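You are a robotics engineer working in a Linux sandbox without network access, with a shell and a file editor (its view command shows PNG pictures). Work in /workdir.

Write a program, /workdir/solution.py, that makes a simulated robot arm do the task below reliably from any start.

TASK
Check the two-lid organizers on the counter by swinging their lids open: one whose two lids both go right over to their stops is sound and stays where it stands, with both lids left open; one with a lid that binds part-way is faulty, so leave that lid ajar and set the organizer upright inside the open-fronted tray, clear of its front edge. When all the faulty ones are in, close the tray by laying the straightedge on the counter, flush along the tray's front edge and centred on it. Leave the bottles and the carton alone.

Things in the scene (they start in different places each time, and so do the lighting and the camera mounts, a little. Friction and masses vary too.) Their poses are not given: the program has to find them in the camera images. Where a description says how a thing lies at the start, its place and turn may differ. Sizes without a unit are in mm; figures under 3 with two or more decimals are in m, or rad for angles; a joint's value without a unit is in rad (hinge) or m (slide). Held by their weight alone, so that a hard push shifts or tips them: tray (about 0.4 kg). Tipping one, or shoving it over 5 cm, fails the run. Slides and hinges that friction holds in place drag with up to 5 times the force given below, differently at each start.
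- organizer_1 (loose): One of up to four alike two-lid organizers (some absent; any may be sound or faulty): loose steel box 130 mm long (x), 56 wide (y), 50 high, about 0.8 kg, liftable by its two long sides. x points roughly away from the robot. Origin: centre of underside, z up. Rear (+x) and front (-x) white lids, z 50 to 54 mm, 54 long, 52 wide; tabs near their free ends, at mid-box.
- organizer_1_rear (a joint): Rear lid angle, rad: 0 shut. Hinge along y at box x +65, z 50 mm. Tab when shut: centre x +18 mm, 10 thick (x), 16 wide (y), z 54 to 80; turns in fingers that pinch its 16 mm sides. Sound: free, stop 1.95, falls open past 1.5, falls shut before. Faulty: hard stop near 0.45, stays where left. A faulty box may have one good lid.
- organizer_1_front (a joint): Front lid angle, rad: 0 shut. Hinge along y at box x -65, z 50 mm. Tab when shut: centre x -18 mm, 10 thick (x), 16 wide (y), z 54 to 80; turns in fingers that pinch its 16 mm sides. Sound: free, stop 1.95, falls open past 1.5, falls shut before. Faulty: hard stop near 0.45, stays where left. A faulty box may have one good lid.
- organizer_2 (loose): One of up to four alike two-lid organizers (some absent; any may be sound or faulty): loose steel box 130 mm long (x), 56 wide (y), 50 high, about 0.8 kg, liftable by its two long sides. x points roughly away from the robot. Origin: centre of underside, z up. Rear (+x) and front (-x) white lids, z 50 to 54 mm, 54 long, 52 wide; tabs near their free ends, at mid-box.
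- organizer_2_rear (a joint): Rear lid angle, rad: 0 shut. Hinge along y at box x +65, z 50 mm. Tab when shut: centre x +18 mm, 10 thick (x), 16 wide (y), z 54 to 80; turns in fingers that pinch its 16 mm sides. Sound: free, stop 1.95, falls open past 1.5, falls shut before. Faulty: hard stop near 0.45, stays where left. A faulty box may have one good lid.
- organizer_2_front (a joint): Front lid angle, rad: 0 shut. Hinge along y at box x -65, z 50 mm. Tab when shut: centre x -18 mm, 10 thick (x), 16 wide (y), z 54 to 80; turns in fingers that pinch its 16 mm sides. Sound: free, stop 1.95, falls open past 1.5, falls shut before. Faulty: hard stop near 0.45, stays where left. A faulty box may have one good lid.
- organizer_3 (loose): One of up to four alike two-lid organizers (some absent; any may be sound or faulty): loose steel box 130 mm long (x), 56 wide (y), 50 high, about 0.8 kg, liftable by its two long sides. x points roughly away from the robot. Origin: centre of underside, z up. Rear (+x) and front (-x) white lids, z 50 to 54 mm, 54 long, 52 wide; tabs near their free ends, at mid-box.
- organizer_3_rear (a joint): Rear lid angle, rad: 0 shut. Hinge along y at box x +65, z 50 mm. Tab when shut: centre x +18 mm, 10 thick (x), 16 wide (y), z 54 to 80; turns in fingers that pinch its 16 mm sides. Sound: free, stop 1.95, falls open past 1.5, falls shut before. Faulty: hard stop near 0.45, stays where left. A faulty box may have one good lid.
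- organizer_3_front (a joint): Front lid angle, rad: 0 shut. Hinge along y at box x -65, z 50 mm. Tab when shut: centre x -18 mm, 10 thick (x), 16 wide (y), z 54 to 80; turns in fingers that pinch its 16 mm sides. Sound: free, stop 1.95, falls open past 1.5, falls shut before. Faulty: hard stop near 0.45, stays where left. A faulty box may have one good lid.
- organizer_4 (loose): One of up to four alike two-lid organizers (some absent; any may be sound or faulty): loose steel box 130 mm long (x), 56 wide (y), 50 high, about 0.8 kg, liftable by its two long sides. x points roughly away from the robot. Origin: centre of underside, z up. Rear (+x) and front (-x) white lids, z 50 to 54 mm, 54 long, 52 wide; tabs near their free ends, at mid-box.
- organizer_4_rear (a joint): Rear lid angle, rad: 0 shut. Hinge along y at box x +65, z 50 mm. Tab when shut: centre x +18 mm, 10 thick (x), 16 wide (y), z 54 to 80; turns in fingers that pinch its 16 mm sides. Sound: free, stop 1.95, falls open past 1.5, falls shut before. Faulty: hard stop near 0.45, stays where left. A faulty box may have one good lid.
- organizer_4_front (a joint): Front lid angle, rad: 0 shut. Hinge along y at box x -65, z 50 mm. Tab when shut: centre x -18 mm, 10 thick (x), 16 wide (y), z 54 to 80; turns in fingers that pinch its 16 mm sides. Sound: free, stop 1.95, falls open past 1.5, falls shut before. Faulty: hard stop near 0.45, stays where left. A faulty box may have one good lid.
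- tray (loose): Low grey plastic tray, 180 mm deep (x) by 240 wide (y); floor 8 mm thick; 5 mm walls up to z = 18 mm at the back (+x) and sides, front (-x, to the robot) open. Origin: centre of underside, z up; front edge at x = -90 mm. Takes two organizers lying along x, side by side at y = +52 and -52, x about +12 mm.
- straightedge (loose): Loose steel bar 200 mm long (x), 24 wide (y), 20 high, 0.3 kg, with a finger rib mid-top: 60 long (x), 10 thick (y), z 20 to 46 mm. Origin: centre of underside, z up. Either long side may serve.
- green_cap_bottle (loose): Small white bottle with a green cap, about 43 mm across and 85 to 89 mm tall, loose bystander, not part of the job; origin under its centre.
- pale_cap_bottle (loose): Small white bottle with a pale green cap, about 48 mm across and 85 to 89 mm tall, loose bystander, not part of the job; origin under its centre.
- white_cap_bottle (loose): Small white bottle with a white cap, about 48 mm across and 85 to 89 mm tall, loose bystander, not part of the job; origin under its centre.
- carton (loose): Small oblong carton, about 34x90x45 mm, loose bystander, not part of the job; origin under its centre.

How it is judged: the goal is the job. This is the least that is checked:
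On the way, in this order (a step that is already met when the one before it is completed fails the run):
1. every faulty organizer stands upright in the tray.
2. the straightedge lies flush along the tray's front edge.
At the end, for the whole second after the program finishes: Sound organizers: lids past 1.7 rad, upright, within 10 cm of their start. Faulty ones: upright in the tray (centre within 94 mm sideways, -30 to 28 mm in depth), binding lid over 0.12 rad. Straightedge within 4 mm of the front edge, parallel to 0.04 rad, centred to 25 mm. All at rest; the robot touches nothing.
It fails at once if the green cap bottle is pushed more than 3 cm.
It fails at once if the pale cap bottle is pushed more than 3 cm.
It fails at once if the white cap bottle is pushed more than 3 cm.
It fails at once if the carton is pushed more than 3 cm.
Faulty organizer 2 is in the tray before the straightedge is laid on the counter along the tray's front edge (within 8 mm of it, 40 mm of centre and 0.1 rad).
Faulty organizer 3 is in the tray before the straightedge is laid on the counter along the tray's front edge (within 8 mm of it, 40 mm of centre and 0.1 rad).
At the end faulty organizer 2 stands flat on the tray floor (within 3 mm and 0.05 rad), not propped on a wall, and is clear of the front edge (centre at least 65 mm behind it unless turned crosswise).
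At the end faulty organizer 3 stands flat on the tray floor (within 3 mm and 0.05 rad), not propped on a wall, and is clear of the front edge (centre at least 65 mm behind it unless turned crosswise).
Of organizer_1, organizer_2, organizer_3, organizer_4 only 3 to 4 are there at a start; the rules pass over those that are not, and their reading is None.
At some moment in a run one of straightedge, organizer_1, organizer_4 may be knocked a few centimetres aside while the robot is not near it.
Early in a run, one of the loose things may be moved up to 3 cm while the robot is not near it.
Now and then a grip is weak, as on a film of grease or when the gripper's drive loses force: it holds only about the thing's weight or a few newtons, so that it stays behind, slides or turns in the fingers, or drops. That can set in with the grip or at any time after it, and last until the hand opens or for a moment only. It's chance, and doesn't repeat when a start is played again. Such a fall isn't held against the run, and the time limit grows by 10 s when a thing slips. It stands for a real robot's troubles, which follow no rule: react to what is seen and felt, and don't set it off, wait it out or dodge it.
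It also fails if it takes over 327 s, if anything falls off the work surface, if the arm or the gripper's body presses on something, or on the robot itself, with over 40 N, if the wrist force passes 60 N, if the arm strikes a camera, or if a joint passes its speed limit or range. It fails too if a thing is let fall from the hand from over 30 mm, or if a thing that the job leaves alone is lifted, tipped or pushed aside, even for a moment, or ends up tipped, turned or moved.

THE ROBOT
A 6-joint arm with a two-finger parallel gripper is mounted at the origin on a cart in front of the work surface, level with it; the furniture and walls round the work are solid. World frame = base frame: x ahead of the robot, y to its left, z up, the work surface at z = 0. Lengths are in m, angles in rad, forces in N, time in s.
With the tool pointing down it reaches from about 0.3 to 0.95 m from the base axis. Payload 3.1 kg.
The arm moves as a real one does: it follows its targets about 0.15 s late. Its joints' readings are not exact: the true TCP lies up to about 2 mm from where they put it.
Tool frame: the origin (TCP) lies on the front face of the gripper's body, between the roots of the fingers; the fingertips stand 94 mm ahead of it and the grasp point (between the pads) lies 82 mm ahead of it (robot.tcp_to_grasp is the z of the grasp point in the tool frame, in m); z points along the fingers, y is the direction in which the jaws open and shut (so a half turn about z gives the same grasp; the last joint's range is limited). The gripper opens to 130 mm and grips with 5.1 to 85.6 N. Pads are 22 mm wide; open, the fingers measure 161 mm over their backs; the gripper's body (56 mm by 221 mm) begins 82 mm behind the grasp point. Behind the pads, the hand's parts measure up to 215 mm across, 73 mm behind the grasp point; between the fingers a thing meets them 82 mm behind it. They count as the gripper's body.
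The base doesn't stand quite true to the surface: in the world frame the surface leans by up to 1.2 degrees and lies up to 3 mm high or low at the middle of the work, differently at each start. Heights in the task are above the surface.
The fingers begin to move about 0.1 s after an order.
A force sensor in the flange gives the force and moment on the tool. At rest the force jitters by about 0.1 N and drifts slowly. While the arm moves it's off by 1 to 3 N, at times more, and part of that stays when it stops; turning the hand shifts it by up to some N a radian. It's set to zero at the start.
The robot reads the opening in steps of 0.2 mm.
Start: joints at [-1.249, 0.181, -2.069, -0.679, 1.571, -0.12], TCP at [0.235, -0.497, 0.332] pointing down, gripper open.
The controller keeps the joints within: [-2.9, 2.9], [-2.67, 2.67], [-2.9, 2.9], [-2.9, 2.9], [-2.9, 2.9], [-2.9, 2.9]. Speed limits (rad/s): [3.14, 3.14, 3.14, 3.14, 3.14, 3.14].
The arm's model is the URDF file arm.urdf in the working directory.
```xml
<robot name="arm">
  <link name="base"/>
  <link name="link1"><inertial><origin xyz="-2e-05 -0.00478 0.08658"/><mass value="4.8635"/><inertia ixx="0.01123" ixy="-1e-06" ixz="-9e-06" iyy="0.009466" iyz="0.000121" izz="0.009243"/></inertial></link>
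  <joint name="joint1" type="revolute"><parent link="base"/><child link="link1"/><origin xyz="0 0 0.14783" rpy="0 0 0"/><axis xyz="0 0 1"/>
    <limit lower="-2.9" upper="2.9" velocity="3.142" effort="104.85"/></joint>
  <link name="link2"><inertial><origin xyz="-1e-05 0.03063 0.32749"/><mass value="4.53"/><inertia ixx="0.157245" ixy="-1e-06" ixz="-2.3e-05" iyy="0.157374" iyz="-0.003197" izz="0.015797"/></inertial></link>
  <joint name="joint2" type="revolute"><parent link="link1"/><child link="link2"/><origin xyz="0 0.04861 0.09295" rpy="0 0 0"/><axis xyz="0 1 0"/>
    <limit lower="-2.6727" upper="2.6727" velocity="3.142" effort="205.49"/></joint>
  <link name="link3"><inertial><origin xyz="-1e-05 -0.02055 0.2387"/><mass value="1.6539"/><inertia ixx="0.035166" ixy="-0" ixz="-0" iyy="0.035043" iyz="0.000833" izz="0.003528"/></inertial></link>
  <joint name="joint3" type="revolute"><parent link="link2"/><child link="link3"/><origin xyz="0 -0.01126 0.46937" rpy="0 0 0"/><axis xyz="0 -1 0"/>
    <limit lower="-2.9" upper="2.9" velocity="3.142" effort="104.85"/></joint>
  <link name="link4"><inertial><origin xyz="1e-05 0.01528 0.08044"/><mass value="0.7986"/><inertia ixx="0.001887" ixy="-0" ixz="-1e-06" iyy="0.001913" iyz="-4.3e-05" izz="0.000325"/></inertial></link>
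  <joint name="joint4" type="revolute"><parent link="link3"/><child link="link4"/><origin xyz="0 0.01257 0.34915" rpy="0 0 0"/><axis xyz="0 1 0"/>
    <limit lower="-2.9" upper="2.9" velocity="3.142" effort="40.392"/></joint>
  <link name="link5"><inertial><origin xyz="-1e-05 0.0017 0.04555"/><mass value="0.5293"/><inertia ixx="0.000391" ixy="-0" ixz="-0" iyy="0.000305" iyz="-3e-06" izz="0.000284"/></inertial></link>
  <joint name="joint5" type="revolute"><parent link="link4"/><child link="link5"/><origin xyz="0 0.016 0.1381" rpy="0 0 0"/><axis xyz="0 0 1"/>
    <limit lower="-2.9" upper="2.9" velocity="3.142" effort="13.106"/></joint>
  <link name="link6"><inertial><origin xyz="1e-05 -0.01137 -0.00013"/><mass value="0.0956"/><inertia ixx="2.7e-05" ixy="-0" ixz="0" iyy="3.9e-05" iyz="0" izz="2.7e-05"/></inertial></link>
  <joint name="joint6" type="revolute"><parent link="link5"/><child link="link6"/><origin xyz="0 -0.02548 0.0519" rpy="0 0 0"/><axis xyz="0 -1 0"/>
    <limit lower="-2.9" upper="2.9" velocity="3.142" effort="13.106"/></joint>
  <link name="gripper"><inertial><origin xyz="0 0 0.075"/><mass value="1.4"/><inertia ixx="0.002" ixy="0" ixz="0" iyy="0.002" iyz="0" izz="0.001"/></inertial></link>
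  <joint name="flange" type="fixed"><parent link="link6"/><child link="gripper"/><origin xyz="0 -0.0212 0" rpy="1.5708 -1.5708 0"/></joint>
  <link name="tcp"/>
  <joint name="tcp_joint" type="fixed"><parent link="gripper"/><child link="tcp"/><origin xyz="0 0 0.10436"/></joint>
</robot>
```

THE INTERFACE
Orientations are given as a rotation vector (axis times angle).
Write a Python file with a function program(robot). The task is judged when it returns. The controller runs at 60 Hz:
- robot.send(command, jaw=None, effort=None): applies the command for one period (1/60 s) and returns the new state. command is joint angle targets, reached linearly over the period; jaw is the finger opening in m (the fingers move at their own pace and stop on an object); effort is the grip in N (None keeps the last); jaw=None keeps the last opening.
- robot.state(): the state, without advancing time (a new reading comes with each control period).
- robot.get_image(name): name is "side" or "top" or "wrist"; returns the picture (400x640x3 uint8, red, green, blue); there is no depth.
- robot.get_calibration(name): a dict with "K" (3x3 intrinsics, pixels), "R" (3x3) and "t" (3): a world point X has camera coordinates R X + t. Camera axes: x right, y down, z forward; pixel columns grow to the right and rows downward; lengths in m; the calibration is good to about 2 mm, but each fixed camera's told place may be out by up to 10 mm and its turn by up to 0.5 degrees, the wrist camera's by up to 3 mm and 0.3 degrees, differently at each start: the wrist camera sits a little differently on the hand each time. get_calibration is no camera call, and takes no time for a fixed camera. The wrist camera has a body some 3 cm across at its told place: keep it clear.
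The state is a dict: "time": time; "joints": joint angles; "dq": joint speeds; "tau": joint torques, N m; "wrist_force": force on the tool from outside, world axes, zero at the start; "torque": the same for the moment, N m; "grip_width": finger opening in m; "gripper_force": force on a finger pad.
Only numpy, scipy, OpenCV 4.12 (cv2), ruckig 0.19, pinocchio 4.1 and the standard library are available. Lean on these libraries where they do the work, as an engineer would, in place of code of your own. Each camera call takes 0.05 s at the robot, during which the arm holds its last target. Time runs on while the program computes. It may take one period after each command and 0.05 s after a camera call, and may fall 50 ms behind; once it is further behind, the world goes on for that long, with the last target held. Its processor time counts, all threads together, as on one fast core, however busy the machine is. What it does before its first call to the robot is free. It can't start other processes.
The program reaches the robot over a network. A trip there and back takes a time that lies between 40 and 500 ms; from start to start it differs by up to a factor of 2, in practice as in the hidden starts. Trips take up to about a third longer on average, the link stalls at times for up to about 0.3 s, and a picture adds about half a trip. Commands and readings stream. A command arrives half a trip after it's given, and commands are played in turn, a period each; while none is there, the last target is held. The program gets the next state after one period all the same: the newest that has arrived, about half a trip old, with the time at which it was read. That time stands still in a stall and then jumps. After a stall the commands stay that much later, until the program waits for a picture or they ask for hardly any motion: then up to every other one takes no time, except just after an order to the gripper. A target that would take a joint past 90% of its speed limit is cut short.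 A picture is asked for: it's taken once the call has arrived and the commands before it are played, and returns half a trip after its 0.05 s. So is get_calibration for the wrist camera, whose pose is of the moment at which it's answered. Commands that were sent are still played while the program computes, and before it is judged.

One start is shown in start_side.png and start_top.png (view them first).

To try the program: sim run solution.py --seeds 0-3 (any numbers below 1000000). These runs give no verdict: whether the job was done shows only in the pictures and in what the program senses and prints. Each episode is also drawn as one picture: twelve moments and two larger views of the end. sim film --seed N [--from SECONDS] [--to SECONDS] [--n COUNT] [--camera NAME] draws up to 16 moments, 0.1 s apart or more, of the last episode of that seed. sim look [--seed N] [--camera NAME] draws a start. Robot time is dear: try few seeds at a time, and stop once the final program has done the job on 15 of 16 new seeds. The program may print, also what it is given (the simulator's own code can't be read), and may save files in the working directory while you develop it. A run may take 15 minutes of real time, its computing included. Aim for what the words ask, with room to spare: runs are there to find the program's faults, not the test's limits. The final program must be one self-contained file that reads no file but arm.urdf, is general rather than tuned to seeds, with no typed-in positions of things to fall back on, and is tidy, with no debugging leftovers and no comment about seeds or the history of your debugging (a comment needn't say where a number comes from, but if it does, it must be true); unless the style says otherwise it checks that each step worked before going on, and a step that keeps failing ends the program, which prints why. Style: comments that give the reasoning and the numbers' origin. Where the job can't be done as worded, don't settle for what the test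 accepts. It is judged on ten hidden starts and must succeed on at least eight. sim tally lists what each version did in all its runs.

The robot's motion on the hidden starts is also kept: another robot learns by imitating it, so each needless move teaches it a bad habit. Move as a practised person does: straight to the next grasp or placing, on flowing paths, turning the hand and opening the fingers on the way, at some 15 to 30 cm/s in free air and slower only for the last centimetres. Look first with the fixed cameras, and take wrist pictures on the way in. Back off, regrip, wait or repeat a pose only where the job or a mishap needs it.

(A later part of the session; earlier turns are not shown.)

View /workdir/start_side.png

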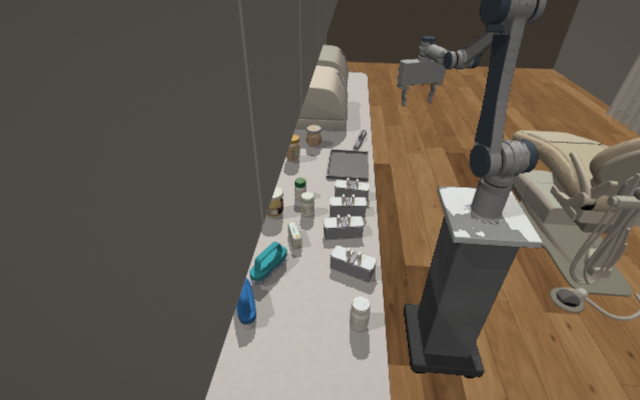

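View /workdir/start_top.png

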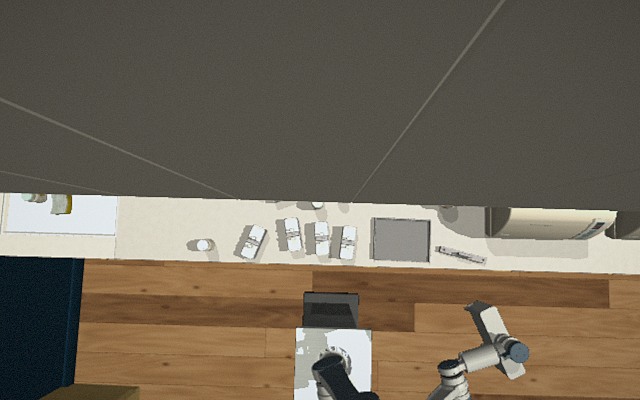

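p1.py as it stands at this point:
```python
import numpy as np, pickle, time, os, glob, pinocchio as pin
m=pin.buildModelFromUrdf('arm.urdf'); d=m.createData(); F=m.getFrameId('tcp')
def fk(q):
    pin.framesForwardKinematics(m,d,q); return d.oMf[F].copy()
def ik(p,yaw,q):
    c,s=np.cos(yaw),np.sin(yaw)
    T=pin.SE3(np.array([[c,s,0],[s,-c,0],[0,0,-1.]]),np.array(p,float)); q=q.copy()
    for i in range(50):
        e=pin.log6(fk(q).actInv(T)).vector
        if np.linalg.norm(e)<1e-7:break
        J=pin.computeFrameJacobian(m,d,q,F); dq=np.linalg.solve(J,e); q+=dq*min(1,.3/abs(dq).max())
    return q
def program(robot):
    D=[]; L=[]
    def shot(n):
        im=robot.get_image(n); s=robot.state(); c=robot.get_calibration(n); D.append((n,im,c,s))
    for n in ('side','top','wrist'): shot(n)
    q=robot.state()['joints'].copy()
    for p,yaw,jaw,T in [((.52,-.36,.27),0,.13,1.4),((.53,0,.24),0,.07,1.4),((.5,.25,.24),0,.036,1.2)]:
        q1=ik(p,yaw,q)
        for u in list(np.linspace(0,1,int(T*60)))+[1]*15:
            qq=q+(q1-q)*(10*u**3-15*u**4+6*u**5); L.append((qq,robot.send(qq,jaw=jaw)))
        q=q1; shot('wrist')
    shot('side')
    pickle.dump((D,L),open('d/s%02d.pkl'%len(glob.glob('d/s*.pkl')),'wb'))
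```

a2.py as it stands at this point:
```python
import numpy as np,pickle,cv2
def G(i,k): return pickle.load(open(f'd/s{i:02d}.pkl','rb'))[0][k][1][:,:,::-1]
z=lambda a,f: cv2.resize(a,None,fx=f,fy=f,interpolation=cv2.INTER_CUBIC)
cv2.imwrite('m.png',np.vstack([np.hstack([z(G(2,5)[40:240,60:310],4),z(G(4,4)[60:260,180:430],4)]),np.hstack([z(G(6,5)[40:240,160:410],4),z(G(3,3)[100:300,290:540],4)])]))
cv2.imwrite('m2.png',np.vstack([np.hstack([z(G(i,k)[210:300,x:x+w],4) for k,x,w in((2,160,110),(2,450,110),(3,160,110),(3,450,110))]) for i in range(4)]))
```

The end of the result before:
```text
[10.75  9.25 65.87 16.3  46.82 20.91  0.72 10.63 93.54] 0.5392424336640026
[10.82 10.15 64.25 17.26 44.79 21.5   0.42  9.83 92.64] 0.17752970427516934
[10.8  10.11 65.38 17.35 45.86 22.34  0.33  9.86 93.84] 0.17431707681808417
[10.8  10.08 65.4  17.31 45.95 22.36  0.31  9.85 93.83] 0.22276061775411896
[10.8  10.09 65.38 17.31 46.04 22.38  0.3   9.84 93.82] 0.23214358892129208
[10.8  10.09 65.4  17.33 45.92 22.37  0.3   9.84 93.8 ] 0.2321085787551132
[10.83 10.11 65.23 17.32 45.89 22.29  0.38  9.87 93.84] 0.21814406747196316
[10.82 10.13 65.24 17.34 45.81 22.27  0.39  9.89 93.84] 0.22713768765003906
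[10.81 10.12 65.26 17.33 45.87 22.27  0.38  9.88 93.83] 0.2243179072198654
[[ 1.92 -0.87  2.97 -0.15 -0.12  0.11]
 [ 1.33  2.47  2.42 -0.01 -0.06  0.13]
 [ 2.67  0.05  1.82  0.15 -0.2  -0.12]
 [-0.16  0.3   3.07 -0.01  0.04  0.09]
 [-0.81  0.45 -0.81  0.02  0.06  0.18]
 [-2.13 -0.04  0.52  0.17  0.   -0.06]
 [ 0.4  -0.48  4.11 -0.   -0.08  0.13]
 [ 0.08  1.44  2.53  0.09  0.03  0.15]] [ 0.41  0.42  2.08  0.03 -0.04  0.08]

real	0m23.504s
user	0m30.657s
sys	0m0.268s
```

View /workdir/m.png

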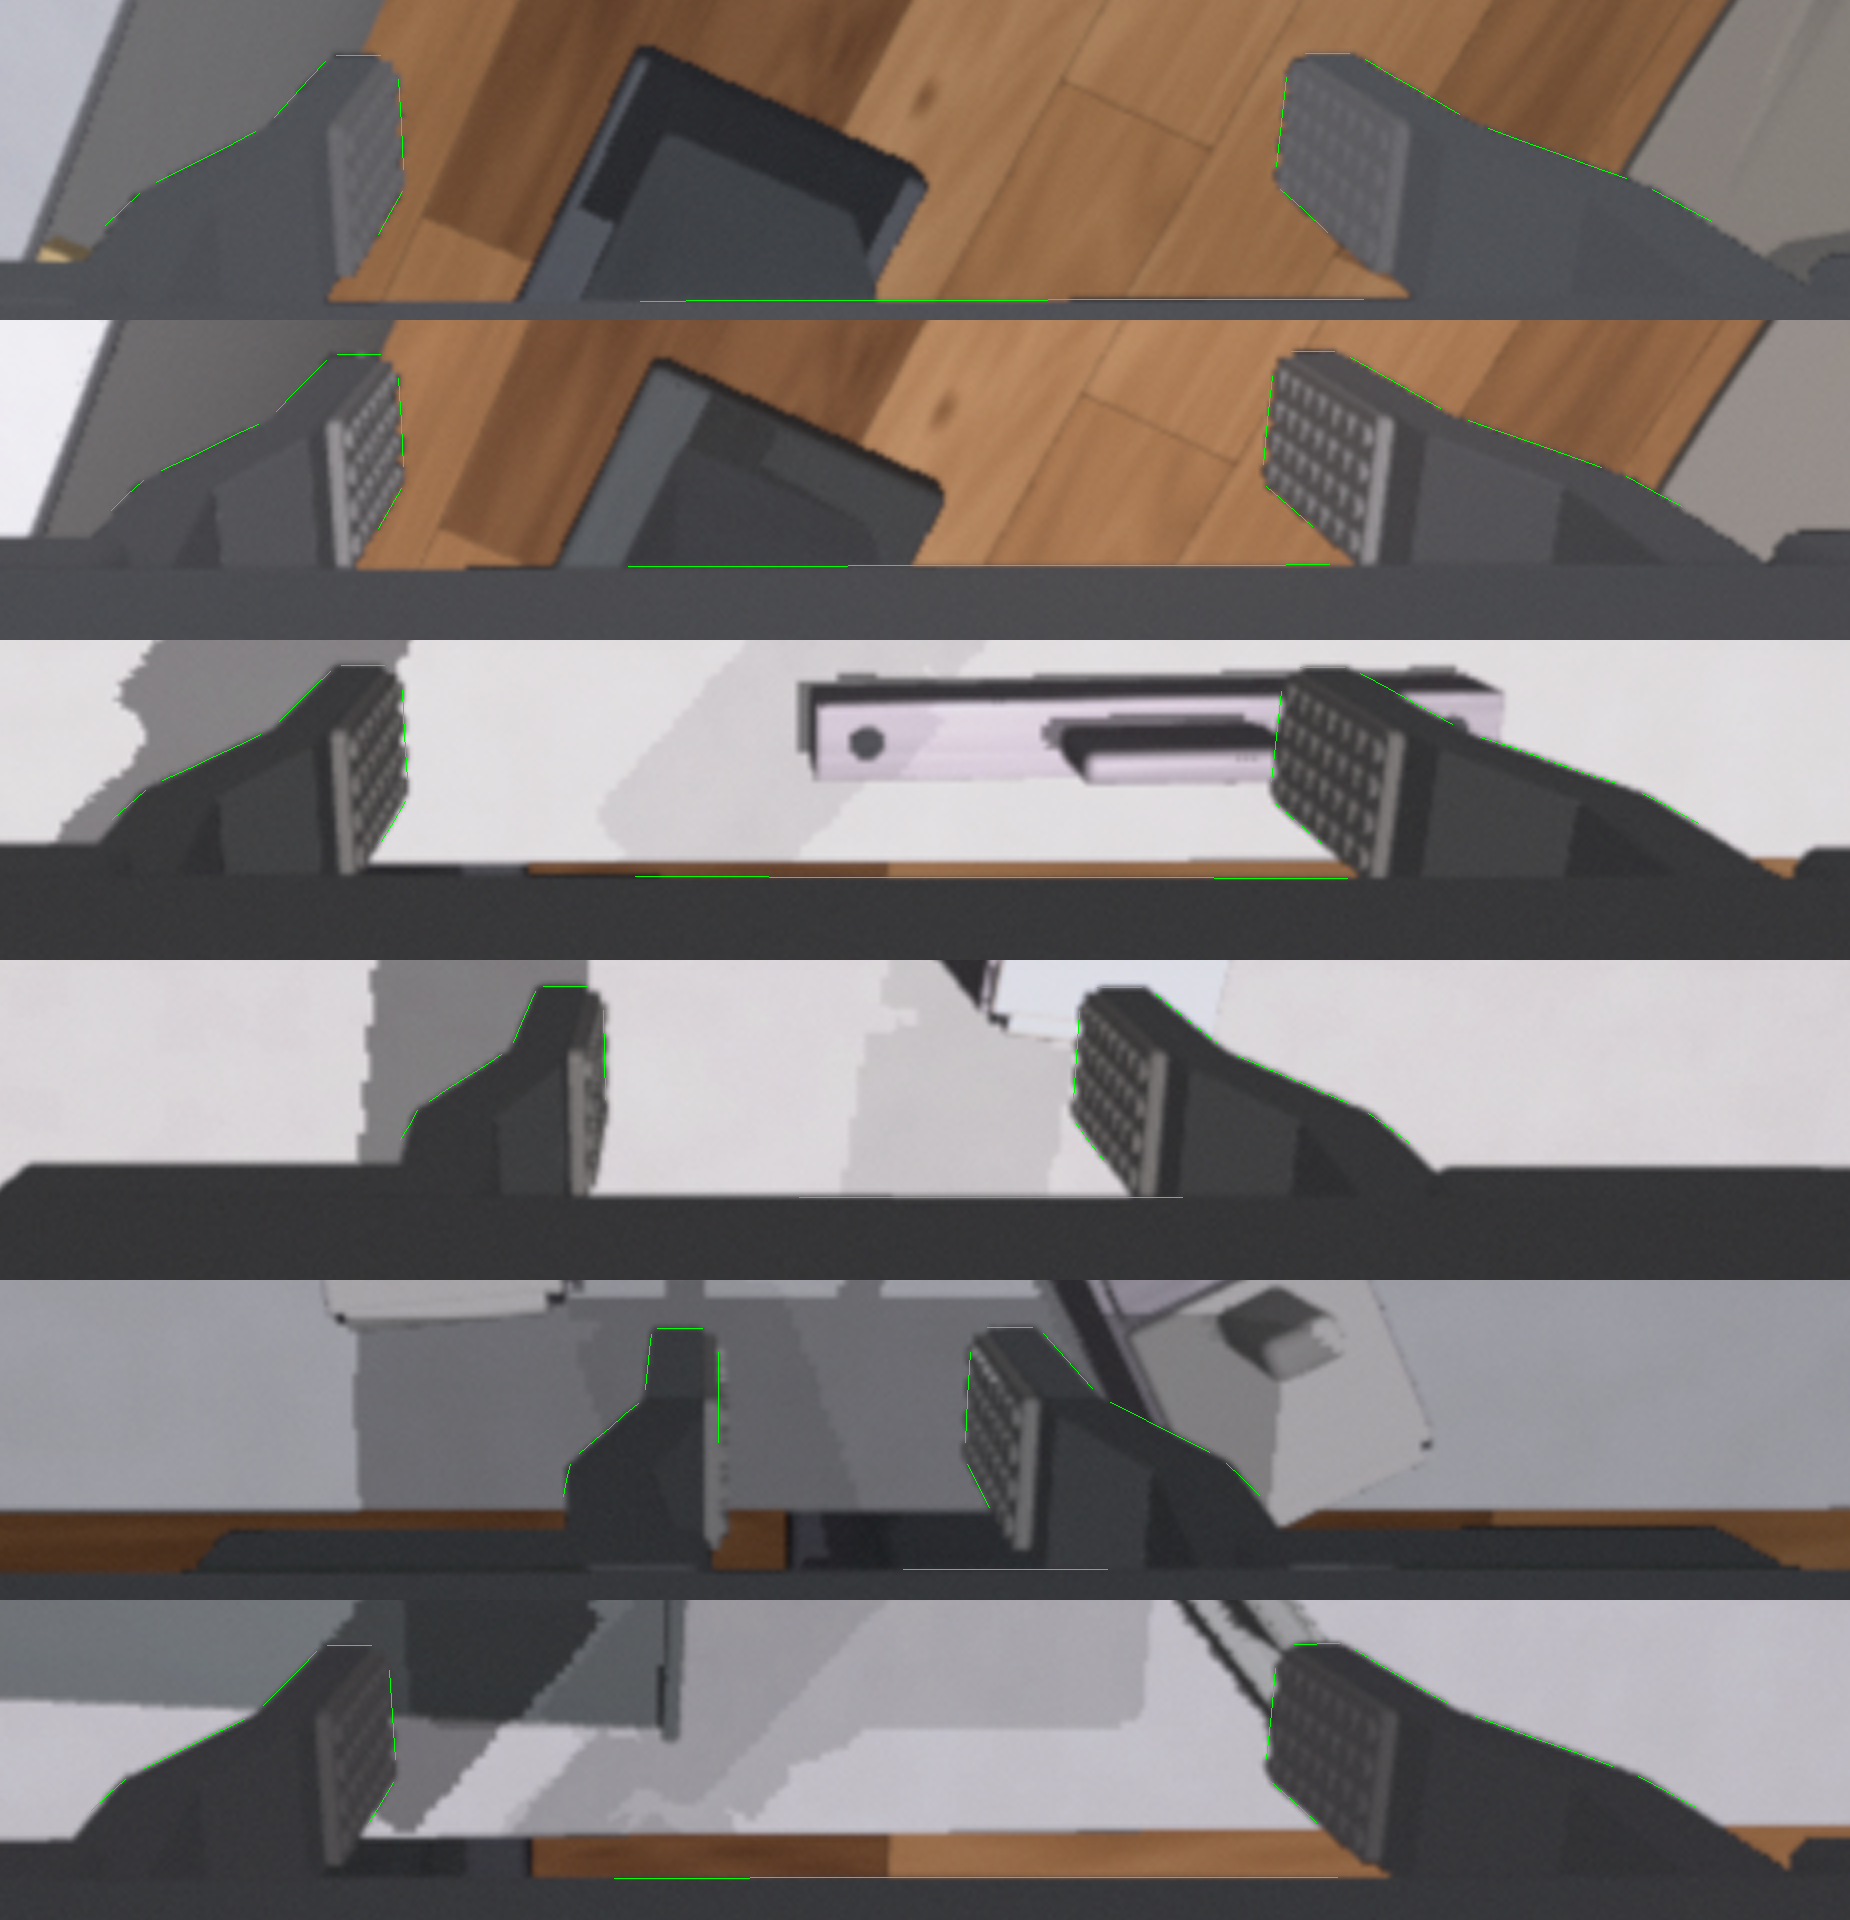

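```bash
cd /workdir; cat > vis.py <<'E'
import itertools
from dataclasses import dataclass, field

import cv2
import numpy as np
import pinocchio as pin

MM = 1e-3
cv2.setNumThreads(1)


def pose_at(x, y, z, yaw=0.0):
    return pin.SE3(pin.rpy.rpyToMatrix(0.0, 0.0, float(yaw)), np.array([x, y, z], float))


def yaw_of(pose):
    return np.arctan2(pose.rotation[1, 0], pose.rotation[0, 0])


def wrap(angle, period=2 * np.pi):
    return (angle + period / 2) % period - period / 2


def transform(pose, points):
    return np.asarray(points) @ pose.rotation.T + pose.translation


# ------------------------------------------------------------------ shapes

@dataclass
class Block:
    """A cuboid of a thing. `edges` names those that show in pictures: 'all', 'top' or 'none'."""
    pose: pin.SE3
    half: np.ndarray
    edges: str = 'all'

    def moved(self, pose):
        return Block(pose * self.pose, self.half, self.edges)


def block(x, y, z, edges='all'):
    """A block from its extents in mm."""
    low, high = np.sort([x, y, z], axis=1).T * MM
    return Block(pose_at(*(low + high) / 2), (high - low) / 2, edges)


def placed(blocks, pose):
    return [b.moved(pose) for b in blocks]


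FRONT, REAR = -1, 1
SHUT, AJAR, OPEN = 0.0, 0.45, 1.95


def lid_frame(end, angle):
    """Frame on a lid's hinge, in the organizer: x runs along the lid to its tab, z out of its top."""
    return pose_at(end * 65 * MM, 0, 50 * MM, np.pi * (end == REAR)) * pin.SE3(
        pin.rpy.rpyToMatrix(0.0, -angle, 0.0), np.zeros(3))


def lid_shape(end, angle):
    return placed([block((-2, 54), (-26, 26), (0, 4), 'top' if angle < 1 else 'all'),
                   block((42, 52), (-8, 8), (4, 29))], lid_frame(end, angle))


def organizer_shape(lids):
    return ([block((-65, 65), (-28, 28), (0, 50))]
            + lid_shape(FRONT, lids[FRONT]) + lid_shape(REAR, lids[REAR]))


TRAY = [block((-90, 90), (-120, 120), (0, 8), 'none'), block((85, 90), (-120, 120), (0, 18), 'none')]
TRAY = [block((-90, 85), (-115, 115), (0, 8)), block((85, 90), (-120, 120), (0, 18)),
        block((-90, 85), (115, 120), (0, 18)), block((-90, 85), (-120, -115), (0, 18))]
BAR = [block((-100, 100), (-12, 12), (0, 20)), block((-30, 30), (-5, 5), (20, 45))]


@dataclass
class Outline:
    """Short straight pieces of a thing's edges, in its own frame. `bright` points from each
    piece to the side that should be the brighter one, and is zero where that is not known."""
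    start: np.ndarray
    stop: np.ndarray
    bright: np.ndarray


def hidden_by(blocks, points, eye):
    """Which points have one of the blocks between them and the eye (slab test)."""
    hidden = np.zeros(len(points), bool)
    for b in blocks:
        inverse = b.pose.inverse()
        origin = transform(inverse, points)
        ray = transform(inverse, eye) - origin + 1e-9
        half = b.half - 0.3 * MM    # so that a block does not hide its own near edges
        t0, t1 = (-half - origin) / ray, (half - origin) / ray
        enter, leave = np.minimum(t0, t1).max(1), np.maximum(t0, t1).min(1)
        hidden |= (enter < leave) & (leave > 0) & (enter < 1)
    return hidden


def outline(blocks, pose, view, others=(), piece_px=9):
    """The edges of a thing at `pose` that the view can see; `others` are blocks in the world."""
    eye = pose.actInv(view.camera.translation)
    step = piece_px * np.linalg.norm(eye) / view.K[0, 0]
    start, stop, bright = [], [], []
    for b in blocks:
        axes, centre = b.pose.rotation.T, b.pose.translation
        for k, si, sj in itertools.product(range(3), (-1, 1), (-1, 1)):
            i, j = (k + 1) % 3, (k + 2) % 3
            if b.edges == 'top' and (2, 1) not in ((i, si), (j, sj)):
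                continue
            ni, nj = si * axes[i], sj * axes[j]
            middle = centre + ni * b.half[i] + nj * b.half[j]
            faces = [(n, -m) for n, m in ((ni, nj), (nj, ni)) if n @ (eye - middle) > 0]
            if not faces:
                continue
            # The light comes from above: a face that looks up is brighter than an upright one
            # next to it, and an upright face is darker than what shows beyond it.
            normal, inward = max(faces, key=lambda face: face[0][2])
            if normal[2] > 0.7:
                side = inward * (len(faces) == 2 or b.edges == 'top')
            else:
                side = -inward * (len(faces) == 1)
            count = max(1, round(2 * b.half[k] / step))
            ends = middle + np.outer(np.linspace(-0.95, 0.95, count + 1) * b.half[k], axes[k])
            start.append(ends[:-1])
            stop.append(ends[1:])
            bright.append(np.tile(side, (count, 1)))
    start, stop, bright = map(np.vstack, (start, stop, bright))
    middle = (start + stop) / 2
    length = np.linalg.norm(view.project(transform(pose, stop)) - view.project(transform(pose, start)), axis=1)
    keep = (length > 0.25 * piece_px) & ~hidden_by(blocks, middle, eye)
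    keep &= ~hidden_by(others, transform(pose, middle), view.camera.translation)
    return Outline(start[keep], stop[keep], bright[keep])


# ------------------------------------------------------------------ pictures

DIRECTIONS = 16
UNSEEN = 0.25   # edge score of a place the camera cannot see: between blank and edge


class View:
    """A picture with its camera's pose, and maps of how edge-like each pixel is."""

    def __init__(self, image, K, camera, covered=()):
        self.K, self.camera = np.asarray(K), camera
        self.image = image.astype(np.float32)
        self.valid = np.zeros(image.shape[:2], np.uint8)
        self.valid[2:-2, 2:-2] = 1
        for polygon in covered:
            cv2.fillConvexPoly(self.valid, cv2.convexHull(self.project(polygon).astype(np.int32)), 0)
        self.valid = cv2.erode(self.valid, np.ones((3, 3), np.uint8))
        self._maps = {}

    def project(self, points):
        p = transform(self.camera.inverse(), points) @ self.K.T
        return p[..., :2] / p[..., 2:]

    def sees(self, pixels):
        u, v = np.round(pixels).astype(int).T
        height, width = self.valid.shape
        return self.valid[np.clip(v, 0, height - 1), np.clip(u, 0, width - 1)] > 0

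    def edge_maps(self, blur):
        """Scores 0..1 for an edge brightening in each direction, then for edges of either sign.
        Gradients of the logarithm keep an edge as strong in the hand's shadow as in the light."""
        if blur not in self._maps:
            log = np.log(self.image.mean(2) + 20)
            gx, gy = (cv2.Sobel(log, cv2.CV_32F, *d, scale=1 / 8) for d in ((1, 0), (0, 1)))
            signed = []
            for angle in np.arange(DIRECTIONS) * 2 * np.pi / DIRECTIONS:
                c, s = float(np.cos(angle)), float(np.sin(angle))
                g = np.maximum(c * gx + s * gy - 1.5 * np.abs(c * gy - s * gx) - 0.003, 0)
                g = cv2.GaussianBlur(g / (g + 0.015), (0, 0), blur) * (0.6 + 0.4 * blur)
                g[self.valid == 0] = UNSEEN
                signed.append(g)
            half = DIRECTIONS // 2
            either = [np.maximum(a, b) for a, b in zip(signed[:half], signed[half:])]
            self._maps[blur] = np.array([cv2.addWeighted(g, 0.7, either[k % half], 0.3, 0)
                                         for k, g in enumerate(signed)] + either)
        return self._maps[blur]

    def pieces(self, edges, pose):
        """Pixel ends and normals of an outline; normals point to the bright side if it's known."""
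        a, b = self.project(transform(pose, edges.start)), self.project(transform(pose, edges.stop))
        normal = (b - a)[:, ::-1] * [-1, 1]
        normal /= np.linalg.norm(normal, axis=1, keepdims=True)
        toward = self.project(transform(pose, edges.start + MM * edges.bright)) - a
        normal[(toward * normal).sum(1) < 0] *= -1
        return a, b, normal, edges.bright.any(1)

    def scan(self, edges, pose, shifts, blur):
        """Mean edge score of an outline at `pose` moved by each of the world `shifts`."""
        maps = self.edge_maps(blur)
        _, _, normal, signed = self.pieces(edges, pose)
        layer = np.round(np.arctan2(normal[:, 1], normal[:, 0]) * DIRECTIONS / (2 * np.pi)).astype(int)
        layer = np.where(signed, layer % DIRECTIONS, DIRECTIONS + layer % (DIRECTIONS // 2))
        base = transform(self.camera.inverse() * pose, (edges.start + edges.stop) / 2) @ self.K.T
        moved = shifts @ self.camera.rotation @ self.K.T
        x, y, z = (np.add.outer(moved[:, k].astype('f4'), base[:, k].astype('f4')) for k in range(3))
        _, height, width = maps.shape
        u = np.clip(x / z + 0.5, 0, width - 1).astype(np.int32)
        v = np.clip(y / z + 0.5, 0, height - 1).astype(np.int32)
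        return maps.take((layer.astype(np.int32) * height + v) * width + u).mean(1)

    def match(self, edges, pose, reach):
        """Look across each piece for the picture's edge, within about `reach` pixels.
        Returns the pieces' normals, offsets in pixels, strengths 0..1, and which are in sight."""
        a, b, normal, signed = self.pieces(edges, pose)
        across = np.arange(-np.ceil(2 * reach) - 1, np.ceil(2 * reach) + 1.1, 0.5)
        line = a[:, None] + (b - a)[:, None] * np.linspace(0, 1, 7)[:, None]
        grid = line[:, None] + normal[:, None, None] * across[:, None, None]
        grid = grid.reshape(len(a), -1, 2).astype('f4')
        profile = cv2.remap(self.image, grid, None, cv2.INTER_CUBIC, borderMode=cv2.BORDER_REPLICATE)
        profile = profile.reshape(len(a), len(across), -1, 3).mean(2)
        rise = (profile[:, 2:] - profile[:, :-2]) / (profile.mean((1, 2))[:, None, None] + 20)
        slope = np.sqrt((rise ** 2).mean(2))
        left, centre, right = slope[:, :-2], slope[:, 1:-1], slope[:, 2:]
        offset = across[2:-2] + 0.25 * (left - right) / np.minimum(left - 2 * centre + right, -1e-6)
        strength = centre ** 2 / (centre ** 2 + 0.025 ** 2) * ((centre >= left) & (centre > right))
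        strength *= np.where(signed[:, None] & (rise.mean(2)[:, 1:-1] < 0), 0.3, 1)
        best = np.arange(len(a)), (strength * np.exp(-0.5 * (offset / reach) ** 2)).argmax(1)
        seen = self.sees(a) & self.sees(b)
        return normal, np.clip(offset[best], -9, 9), strength[best] * seen, seen

    def support(self, edges, pose):
        """How much of an outline lies on edges in the picture (0..1), and how much is in sight."""
        if not len(edges.start):
            return 0.0, 0.0
        _, offset, strength, seen = self.match(edges, pose, 1.0)
        return (strength * np.exp(-0.5 * offset ** 2)).sum() / max(seen.sum(), 1), seen.mean()

    def fit(self, edges, pose, prior, sigma, pivot=np.zeros(3), reaches=(3, 2, 2, 1.4, 1, 1, 1)):
        """Pull an outline onto the picture's edges (robust Gauss-Newton). `sigma` says how far
        the point `pivot` of the thing may shift from `prior`, and how far the thing may turn."""
        stiffness = np.diag(1 / np.square(sigma))
        for reach in reaches:
            normal, offset, strength, _ = self.match(edges, pose, reach)
            points = transform(pose, (edges.start + edges.stop) / 2)
            pixels, centre = self.project(points), pose.act(pivot)
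            pull = np.column_stack([((self.project(points + 1e-5 * axis) - pixels) * normal).sum(1) / 1e-5
                                    for axis in np.eye(3)])
            J = np.hstack([pull, np.cross(points - centre, pull)])
            weight = strength / (1 + (offset / (0.7 * reach)) ** 2) ** 2 / 0.7 ** 2
            off = np.r_[centre - prior.act(pivot), pin.log3(pose.rotation @ prior.rotation.T)]
            step = np.linalg.solve(J.T @ (weight[:, None] * J) + stiffness,
                                   J.T @ (weight * offset) - stiffness @ off)
            rotation = pin.exp3(step[3:]) @ pose.rotation
            pose = pin.SE3(rotation, centre + step[:3] - rotation @ pivot)
        return pose


def grid(*axes):
    return np.stack(np.meshgrid(*axes, indexing='ij'), -1).reshape(-1, len(axes))


def spread(reach, step):
    return np.arange(-round(reach / step), round(reach / step) + 1) * step


def hand_outline(jaw):
    """The hand's silhouette in the tool frame, as the wrist camera sees it. The figures (mm) were
    fitted to wrist pictures at three openings, with the fingertips held near their stated 94 mm."""
    lines = [((22.3, -jaw / MM / 4, 0), (22.3, jaw / MM / 4, 0), 6)]
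    for side in (-1, 1):
        def at(x, out, z):
            return x, side * (jaw / MM / 2 + out), z
        back = [at(10.8, 2, 93.8), at(10.8, 10.1, 93.8), at(10.8, 10.1, 65.3),
                at(10.8, 17.3, 45.9), at(10.8, 17.3, 36)]
        lines += zip(back, back[1:], (2, 3, 4, 2))
        lines += [(at(9, 0.4, 93.8), at(-9, 0.4, 93.8), 3)]
        if side * jaw / 2 > -40 * MM and side < 0:
            continue
        lines += [(at(-9.9, 0.4, 93.8), at(-9.9, 0.4, 76), 2)]
    ends = [np.linspace(a, b, 10 * n + 1)[[n + 8 * k for k in range(n + 1)]] * MM for a, b, n in lines]
    start, stop = np.vstack([e[:-1] for e in ends]), np.vstack([e[1:] for e in ends])
    return Outline(start, stop, np.zeros_like(start))


def hand_cover(jaw):
    """Convex point sets in the tool frame that together cover the hand in the wrist picture."""
    parts = [grid((26, 60), (-140, 100), (0,)) * MM, grid((26, -60), (-140, 140), (0,)) * MM]
    parts = [grid((26, -60), (-140, 140), (0,)) * MM]
    for side in (-1, 1):
        for outs, zs in (((-1, 11), (95, 60)), ((0, 18), (55, 10))):
            parts.append(grid((-11, 12), side * (jaw / MM / 2 + np.array(outs)), zs) * MM)
    return parts


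def calibrate_mount(image, K, mount, jaw):
    """The wrist camera's true pose on the hand, from where the fingers show in its picture."""
    view, edges, tool = View(image, K, mount), hand_outline(jaw), pin.SE3.Identity()
    shifts = grid(spread(4 * MM, 0.4 * MM), spread(4 * MM, 0.5 * MM), spread(4 * MM, MM) - 1.5 * MM)
    tool = pose_at(*shifts[view.scan(edges, tool, shifts, 1.0).argmax()])
    tool = view.fit(edges, tool, pose_at(0, 0, -2 * MM), [2 * MM] * 3 + [0.002] * 3, mount.translation, (1.5, 1.5, 1, 1, 1))
    return tool.inverse() * mount, view.support(edges, tool)[0]


def locate(view, blocks, guess, others=(), reach=0.05, turn=0.45, z_sigma=0.01, tries=3):
    shifts = grid(spread(reach, 3 * MM), spread(reach, 3 * MM), [0.0])
    peaks = []
    size = max(np.linalg.norm(b.half[:2]) for b in blocks)
    for angle in spread(turn, 4.5 * MM / size):
        pose = guess * pose_at(0, 0, 0, angle)
        scores = view.scan(outline(blocks, pose, view, others), pose, shifts, 2.0)
        peaks.append((scores.max(), pose_at(*shifts[scores.argmax()]) * pose))
    found = []
    for _, pose in sorted(peaks, key=lambda peak: -peak[0])[:tries]:
        edges = outline(blocks, pose, view, others)
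        sigma = [1, 1, z_sigma, 0.008, 0.008, 1]
        prior = pin.SE3(guess.rotation @ pose_at(0, 0, 0, yaw_of(pose) - yaw_of(guess)).rotation, guess.translation)
        pose = view.fit(edges, pose, prior, sigma)
        found.append((*view.support(edges, pose), pose))
    return max(found, key=lambda f: f[0])
E
cat > dv.py <<'E'
import pickle,time
from vis import *
from p1 import fk
np.set_printoptions(precision=2,suppress=True,linewidth=170)
def cam(c): return pin.SE3(np.array(c['R']),np.array(c['t'])).inverse()
def draw(view,items,f=3):
    im=cv2.resize(view.image[:,:,::-1].astype(np.uint8),None,fx=f,fy=f,interpolation=cv2.INTER_CUBIC)
    for e,p in items:
        a,b,_,s=view.pieces(e,p)
        for u,v,k in zip(a,b,s): cv2.line(im,tuple(((u+.5)*f*16-8).astype(int)),tuple(((v+.5)*f*16-8).astype(int)),(0,255,0) if k else (0,0,255),1,cv2.LINE_AA,4)
    return im
E
cat > a5.py <<'E'
from dv import *
from scipy.ndimage import maximum_filter
BOX=organizer_shape({FRONT:0,REAR:0})
def survey(view,blocks,yaws,xs,ys):
    S=np.zeros((len(yaws),len(xs),len(ys)),'f4')
    for js in np.array_split(np.arange(len(ys)),6):
        c=np.array([xs.mean(),ys[js].mean(),0]); sh=grid(xs,ys[js],[0.])-c
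        for k,yaw in enumerate(yaws):
            p=pose_at(*c,yaw); S[k][:,js]=view.scan(outline(blocks,p,view,piece_px=6),p,sh,0.8).reshape(len(xs),-1)
    return S
xs=np.arange(.42,.78,.005); ys=np.arange(-.7,.6,.005); ims=[]
for i in range(8):
    D=pickle.load(open(f'd/s{i:02d}.pkl','rb'))[0]
    t=time.time()
    m0=fk(D[2][3]['joints']).inverse()*cam(D[2][2])
    for k in (2,3,4,5):
        m,s=calibrate_mount(D[k][1],D[k][2]['K'],m0,D[k][3]['grip_width']); print(i,k,(m.translation-m0.translation)*1000,np.degrees(pin.log3(m.rotation@m0.rotation.T)),round(s,2))
    V=[View(D[k][1],D[k][2]['K'],cam(D[k][2])) for k in (0,1)]
    items=[]
    for name,B,yaws,n in(('box',BOX,spread(.7,.1),6),('tray',TRAY,spread(.3,.05),2),('bar',BAR,np.arange(0,np.pi,.07),2)):
        t=time.time();SS=[survey(v,B,yaws,xs,ys) for v in V]
        top=maximum_filter(SS[1],(1,9,9)); S=SS[0]+top
        out=[]
        for _ in range(n):
            k,a,b=np.unravel_index(S.argmax(),S.shape); out.append('(%.3f %.3f %.2f: %.2f %.2f)'%(xs[a],ys[b],yaws[k],SS[0][k,a,b],top[k,a,b]))
            p=pose_at(xs[a],ys[b],0,yaws[k])
            if _<n-1-(name=='box'): items.append((outline(B,p,V[0],piece_px=6),p))
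            S[:,max(0,a-20):a+21,max(0,b-11):b+12]=0
        print(name,*out,round(time.time()-t,2))
    ims.append(draw(V[0],items)[330:1000,720:1200])
cv2.imwrite('m.png',np.vstack([np.hstack(ims[:4]),np.hstack(ims[4:])]))
E
OMP_NUM_THREADS=1 python3 a5.py
```

View /workdir/m.png

```text
0 2 [ 1.65 -0.64  2.82] [-0.03 -0.04  0.06] 0.92
0 3 [ 1.6  -0.67  2.61] [-0.04 -0.    0.07] 0.95
0 4 [ 1.58 -0.69  3.11] [-0.02 -0.03  0.03] 0.86
0 5 [ 1.49 -0.62  3.23] [-0.03 -0.02  0.03] 0.78
box (0.535 0.040 0.00: 0.48 0.47) (0.490 0.440 0.10: 0.48 0.43) (0.555 0.305 0.40: 0.47 0.43) (0.520 0.190 0.00: 0.44 0.45) (0.615 -0.615 -0.10: 0.29 0.13) (0.615 -0.035 -0.10: 0.14 0.27) 0.79
tray (0.595 -0.175 -0.10: 0.53 0.44) (0.605 0.065 0.05: 0.28 0.37) 0.86
bar (0.495 -0.485 1.26: 0.42 0.21) (0.655 -0.660 0.07: 0.33 0.28) 1.3
1 2 [1.07 2.19 2.58] [-0.03 -0.05 -0.01] 0.87
1 3 [1.32 2.1  2.88] [-0.03 -0.09  0.  ] 0.92
1 4 [1.23 2.17 2.5 ] [-0.05 -0.06  0.01] 0.93
1 5 [0.98 2.36 3.25] [-0.06 -0.04  0.01] 0.88
box (0.525 0.360 0.50: 0.51 0.42) (0.540 0.050 -0.10: 0.46 0.40) (0.500 0.220 -0.10: 0.39 0.39) (0.635 -0.070 0.10: 0.40 0.32) (0.580 -0.010 0.10: 0.20 0.23) (0.585 -0.365 0.00: 0.21 0.20) 0.8
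tray (0.610 -0.265 0.05: 0.54 0.29) (0.565 -0.030 0.05: 0.25 0.34) 0.83
bar (0.515 -0.460 2.59: 0.58 0.51) (0.425 0.265 1.54: 0.33 0.35) 1.33
2 2 [ 2.11 -0.    2.29] [ 0.03 -0.02 -0.07] 0.9
2 3 [ 2.29 -0.11  2.08] [ 0.02 -0.04 -0.05] 0.9
2 4 [ 2.22 -0.08  2.19] [ 0.02 -0.06 -0.02] 0.93
2 5 [ 2.08 -0.07  2.3 ] [-0.   -0.   -0.01] 0.86
box (0.505 0.470 0.00: 0.41 0.46) (0.565 0.370 -0.20: 0.35 0.44) (0.590 -0.010 -0.20: 0.42 0.34) (0.635 0.150 0.30: 0.40 0.28) (0.630 -0.605 -0.10: 0.29 0.19) (0.630 -0.665 -0.10: 0.21 0.19) 0.77
tray (0.580 -0.195 -0.10: 0.46 0.54) (0.575 -0.255 -0.05: 0.26 0.33) 0.8
bar (0.500 -0.470 2.10: 0.44 0.29) (0.655 -0.195 1.47: 0.30 0.42) 1.3
3 2 [-0.13  0.18  3.08] [-0.02 -0.    0.04] 0.94
3 3 [-0.08  0.11  3.05] [-0.02 -0.01  0.03] 0.93
3 4 [0.01 0.13 3.05] [-0.01 -0.04  0.03] 0.97
3 5 [-0.04  0.19  3.13] [-0.03 -0.03  0.02] 0.76
box (0.500 0.415 -0.30: 0.54 0.43) (0.535 0.300 -0.30: 0.46 0.46) (0.540 0.130 0.20: 0.53 0.33) (0.580 0.040 0.30: 0.41 0.33) (0.735 -0.485 -0.10: 0.33 0.09) (0.690 -0.570 0.10: 0.26 0.15) 0.8
tray (0.590 -0.215 0.00: 0.60 0.46) (0.585 -0.450 0.00: 0.31 0.34) 0.84
bar (0.475 -0.450 1.96: 0.53 0.35) (0.430 0.435 1.54: 0.33 0.31) 1.5
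4 2 [-0.75  0.04 -0.61] [-0.03 -0.02  0.06] 0.92
4 3 [-0.84  0.02 -0.65] [-0.03  0.03  0.06] 0.97
4 4 [-0.76  0.11 -0.64] [-0.03 -0.    0.05] 0.96
4 5 [-0.93  0.25 -0.35] [-0.04  0.01  0.03] 0.86
box (0.505 0.265 0.60: 0.51 0.32) (0.565 0.030 -0.40: 0.50 0.26) (0.630 0.205 -0.30: 0.46 0.26) (0.520 -0.385 -0.10: 0.24 0.26) (0.620 -0.660 -0.20: 0.25 0.22) (0.495 -0.320 0.00: 0.27 0.14) 0.74
tray (0.555 -0.240 -0.10: 0.61 0.52) (0.550 -0.300 -0.05: 0.40 0.32) 0.77
bar (0.555 -0.440 3.01: 0.62 0.42) (0.525 -0.370 3.08: 0.45 0.22) 1.41
5 2 [-2.11 -0.48  0.67] [ 0.04 -0.02 -0.06] 0.95
5 3 [-2.05 -0.47  0.62] [ 0.04 -0.04 -0.07] 0.95
5 4 [-2.07 -0.44  0.57] [ 0.03 -0.03 -0.04] 0.96
5 5 [-2.09 -0.33  0.53] [ 0.02 -0.01  0.01] 0.92
box (0.500 0.435 -0.10: 0.50 0.38) (0.570 -0.070 -0.10: 0.56 0.31) (0.615 0.125 0.40: 0.48 0.33) (0.500 0.345 0.00: 0.40 0.37) (0.625 -0.635 -0.10: 0.31 0.23) (0.665 0.215 -0.30: 0.24 0.18) 0.77
tray (0.630 -0.260 -0.05: 0.52 0.30) (0.590 -0.485 0.00: 0.31 0.38) 0.81
bar (0.470 -0.445 1.61: 0.45 0.30) (0.565 -0.700 1.54: 0.34 0.35) 1.31
6 2 [ 0.24 -0.62  4.26] [-0.01 -0.05  0.06] 0.92
6 3 [ 0.21 -0.62  4.22] [-0.03 -0.    0.07] 0.93
6 4 [ 0.1  -0.66  4.46] [ 0.   -0.03  0.02] 0.91
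6 5 [ 0.19 -0.54  4.34] [-0.03 -0.04  0.04] 0.87
box (0.555 0.335 0.10: 0.48 0.42) (0.500 0.160 0.50: 0.49 0.34) (0.585 0.085 0.50: 0.44 0.31) (0.620 -0.655 0.00: 0.26 0.22) (0.685 -0.540 0.10: 0.27 0.11) (0.740 -0.480 -0.60: 0.27 0.11) 0.78
tray (0.530 -0.175 0.00: 0.66 0.50) (0.500 0.065 0.05: 0.30 0.23) 0.82
bar (0.425 -0.175 1.54: 0.44 0.43) (0.430 -0.110 1.61: 0.45 0.40) 1.34
7 2 [0.05 0.87 2.71] [-0.03 -0.01  0.05] 0.96
7 3 [0.11 0.78 2.67] [-0.03 -0.02  0.05] 0.93
7 4 [0.07 0.91 2.63] [-0.02 -0.02  0.03] 0.94
7 5 [0.08 1.05 2.55] [-0.03 -0.    0.03] 0.88
box (0.595 0.350 -0.40: 0.58 0.46) (0.565 -0.030 -0.10: 0.53 0.34) (0.495 0.065 0.00: 0.52 0.35) (0.510 0.270 -0.20: 0.48 0.38) (0.625 -0.640 -0.10: 0.26 0.17) (0.570 -0.295 -0.10: 0.25 0.15) 0.76
tray (0.555 -0.210 -0.05: 0.51 0.56) (0.590 -0.445 0.05: 0.32 0.30) 0.76
bar (0.520 -0.455 0.70: 0.61 0.51) (0.560 -0.700 1.61: 0.42 0.34) 1.34
```

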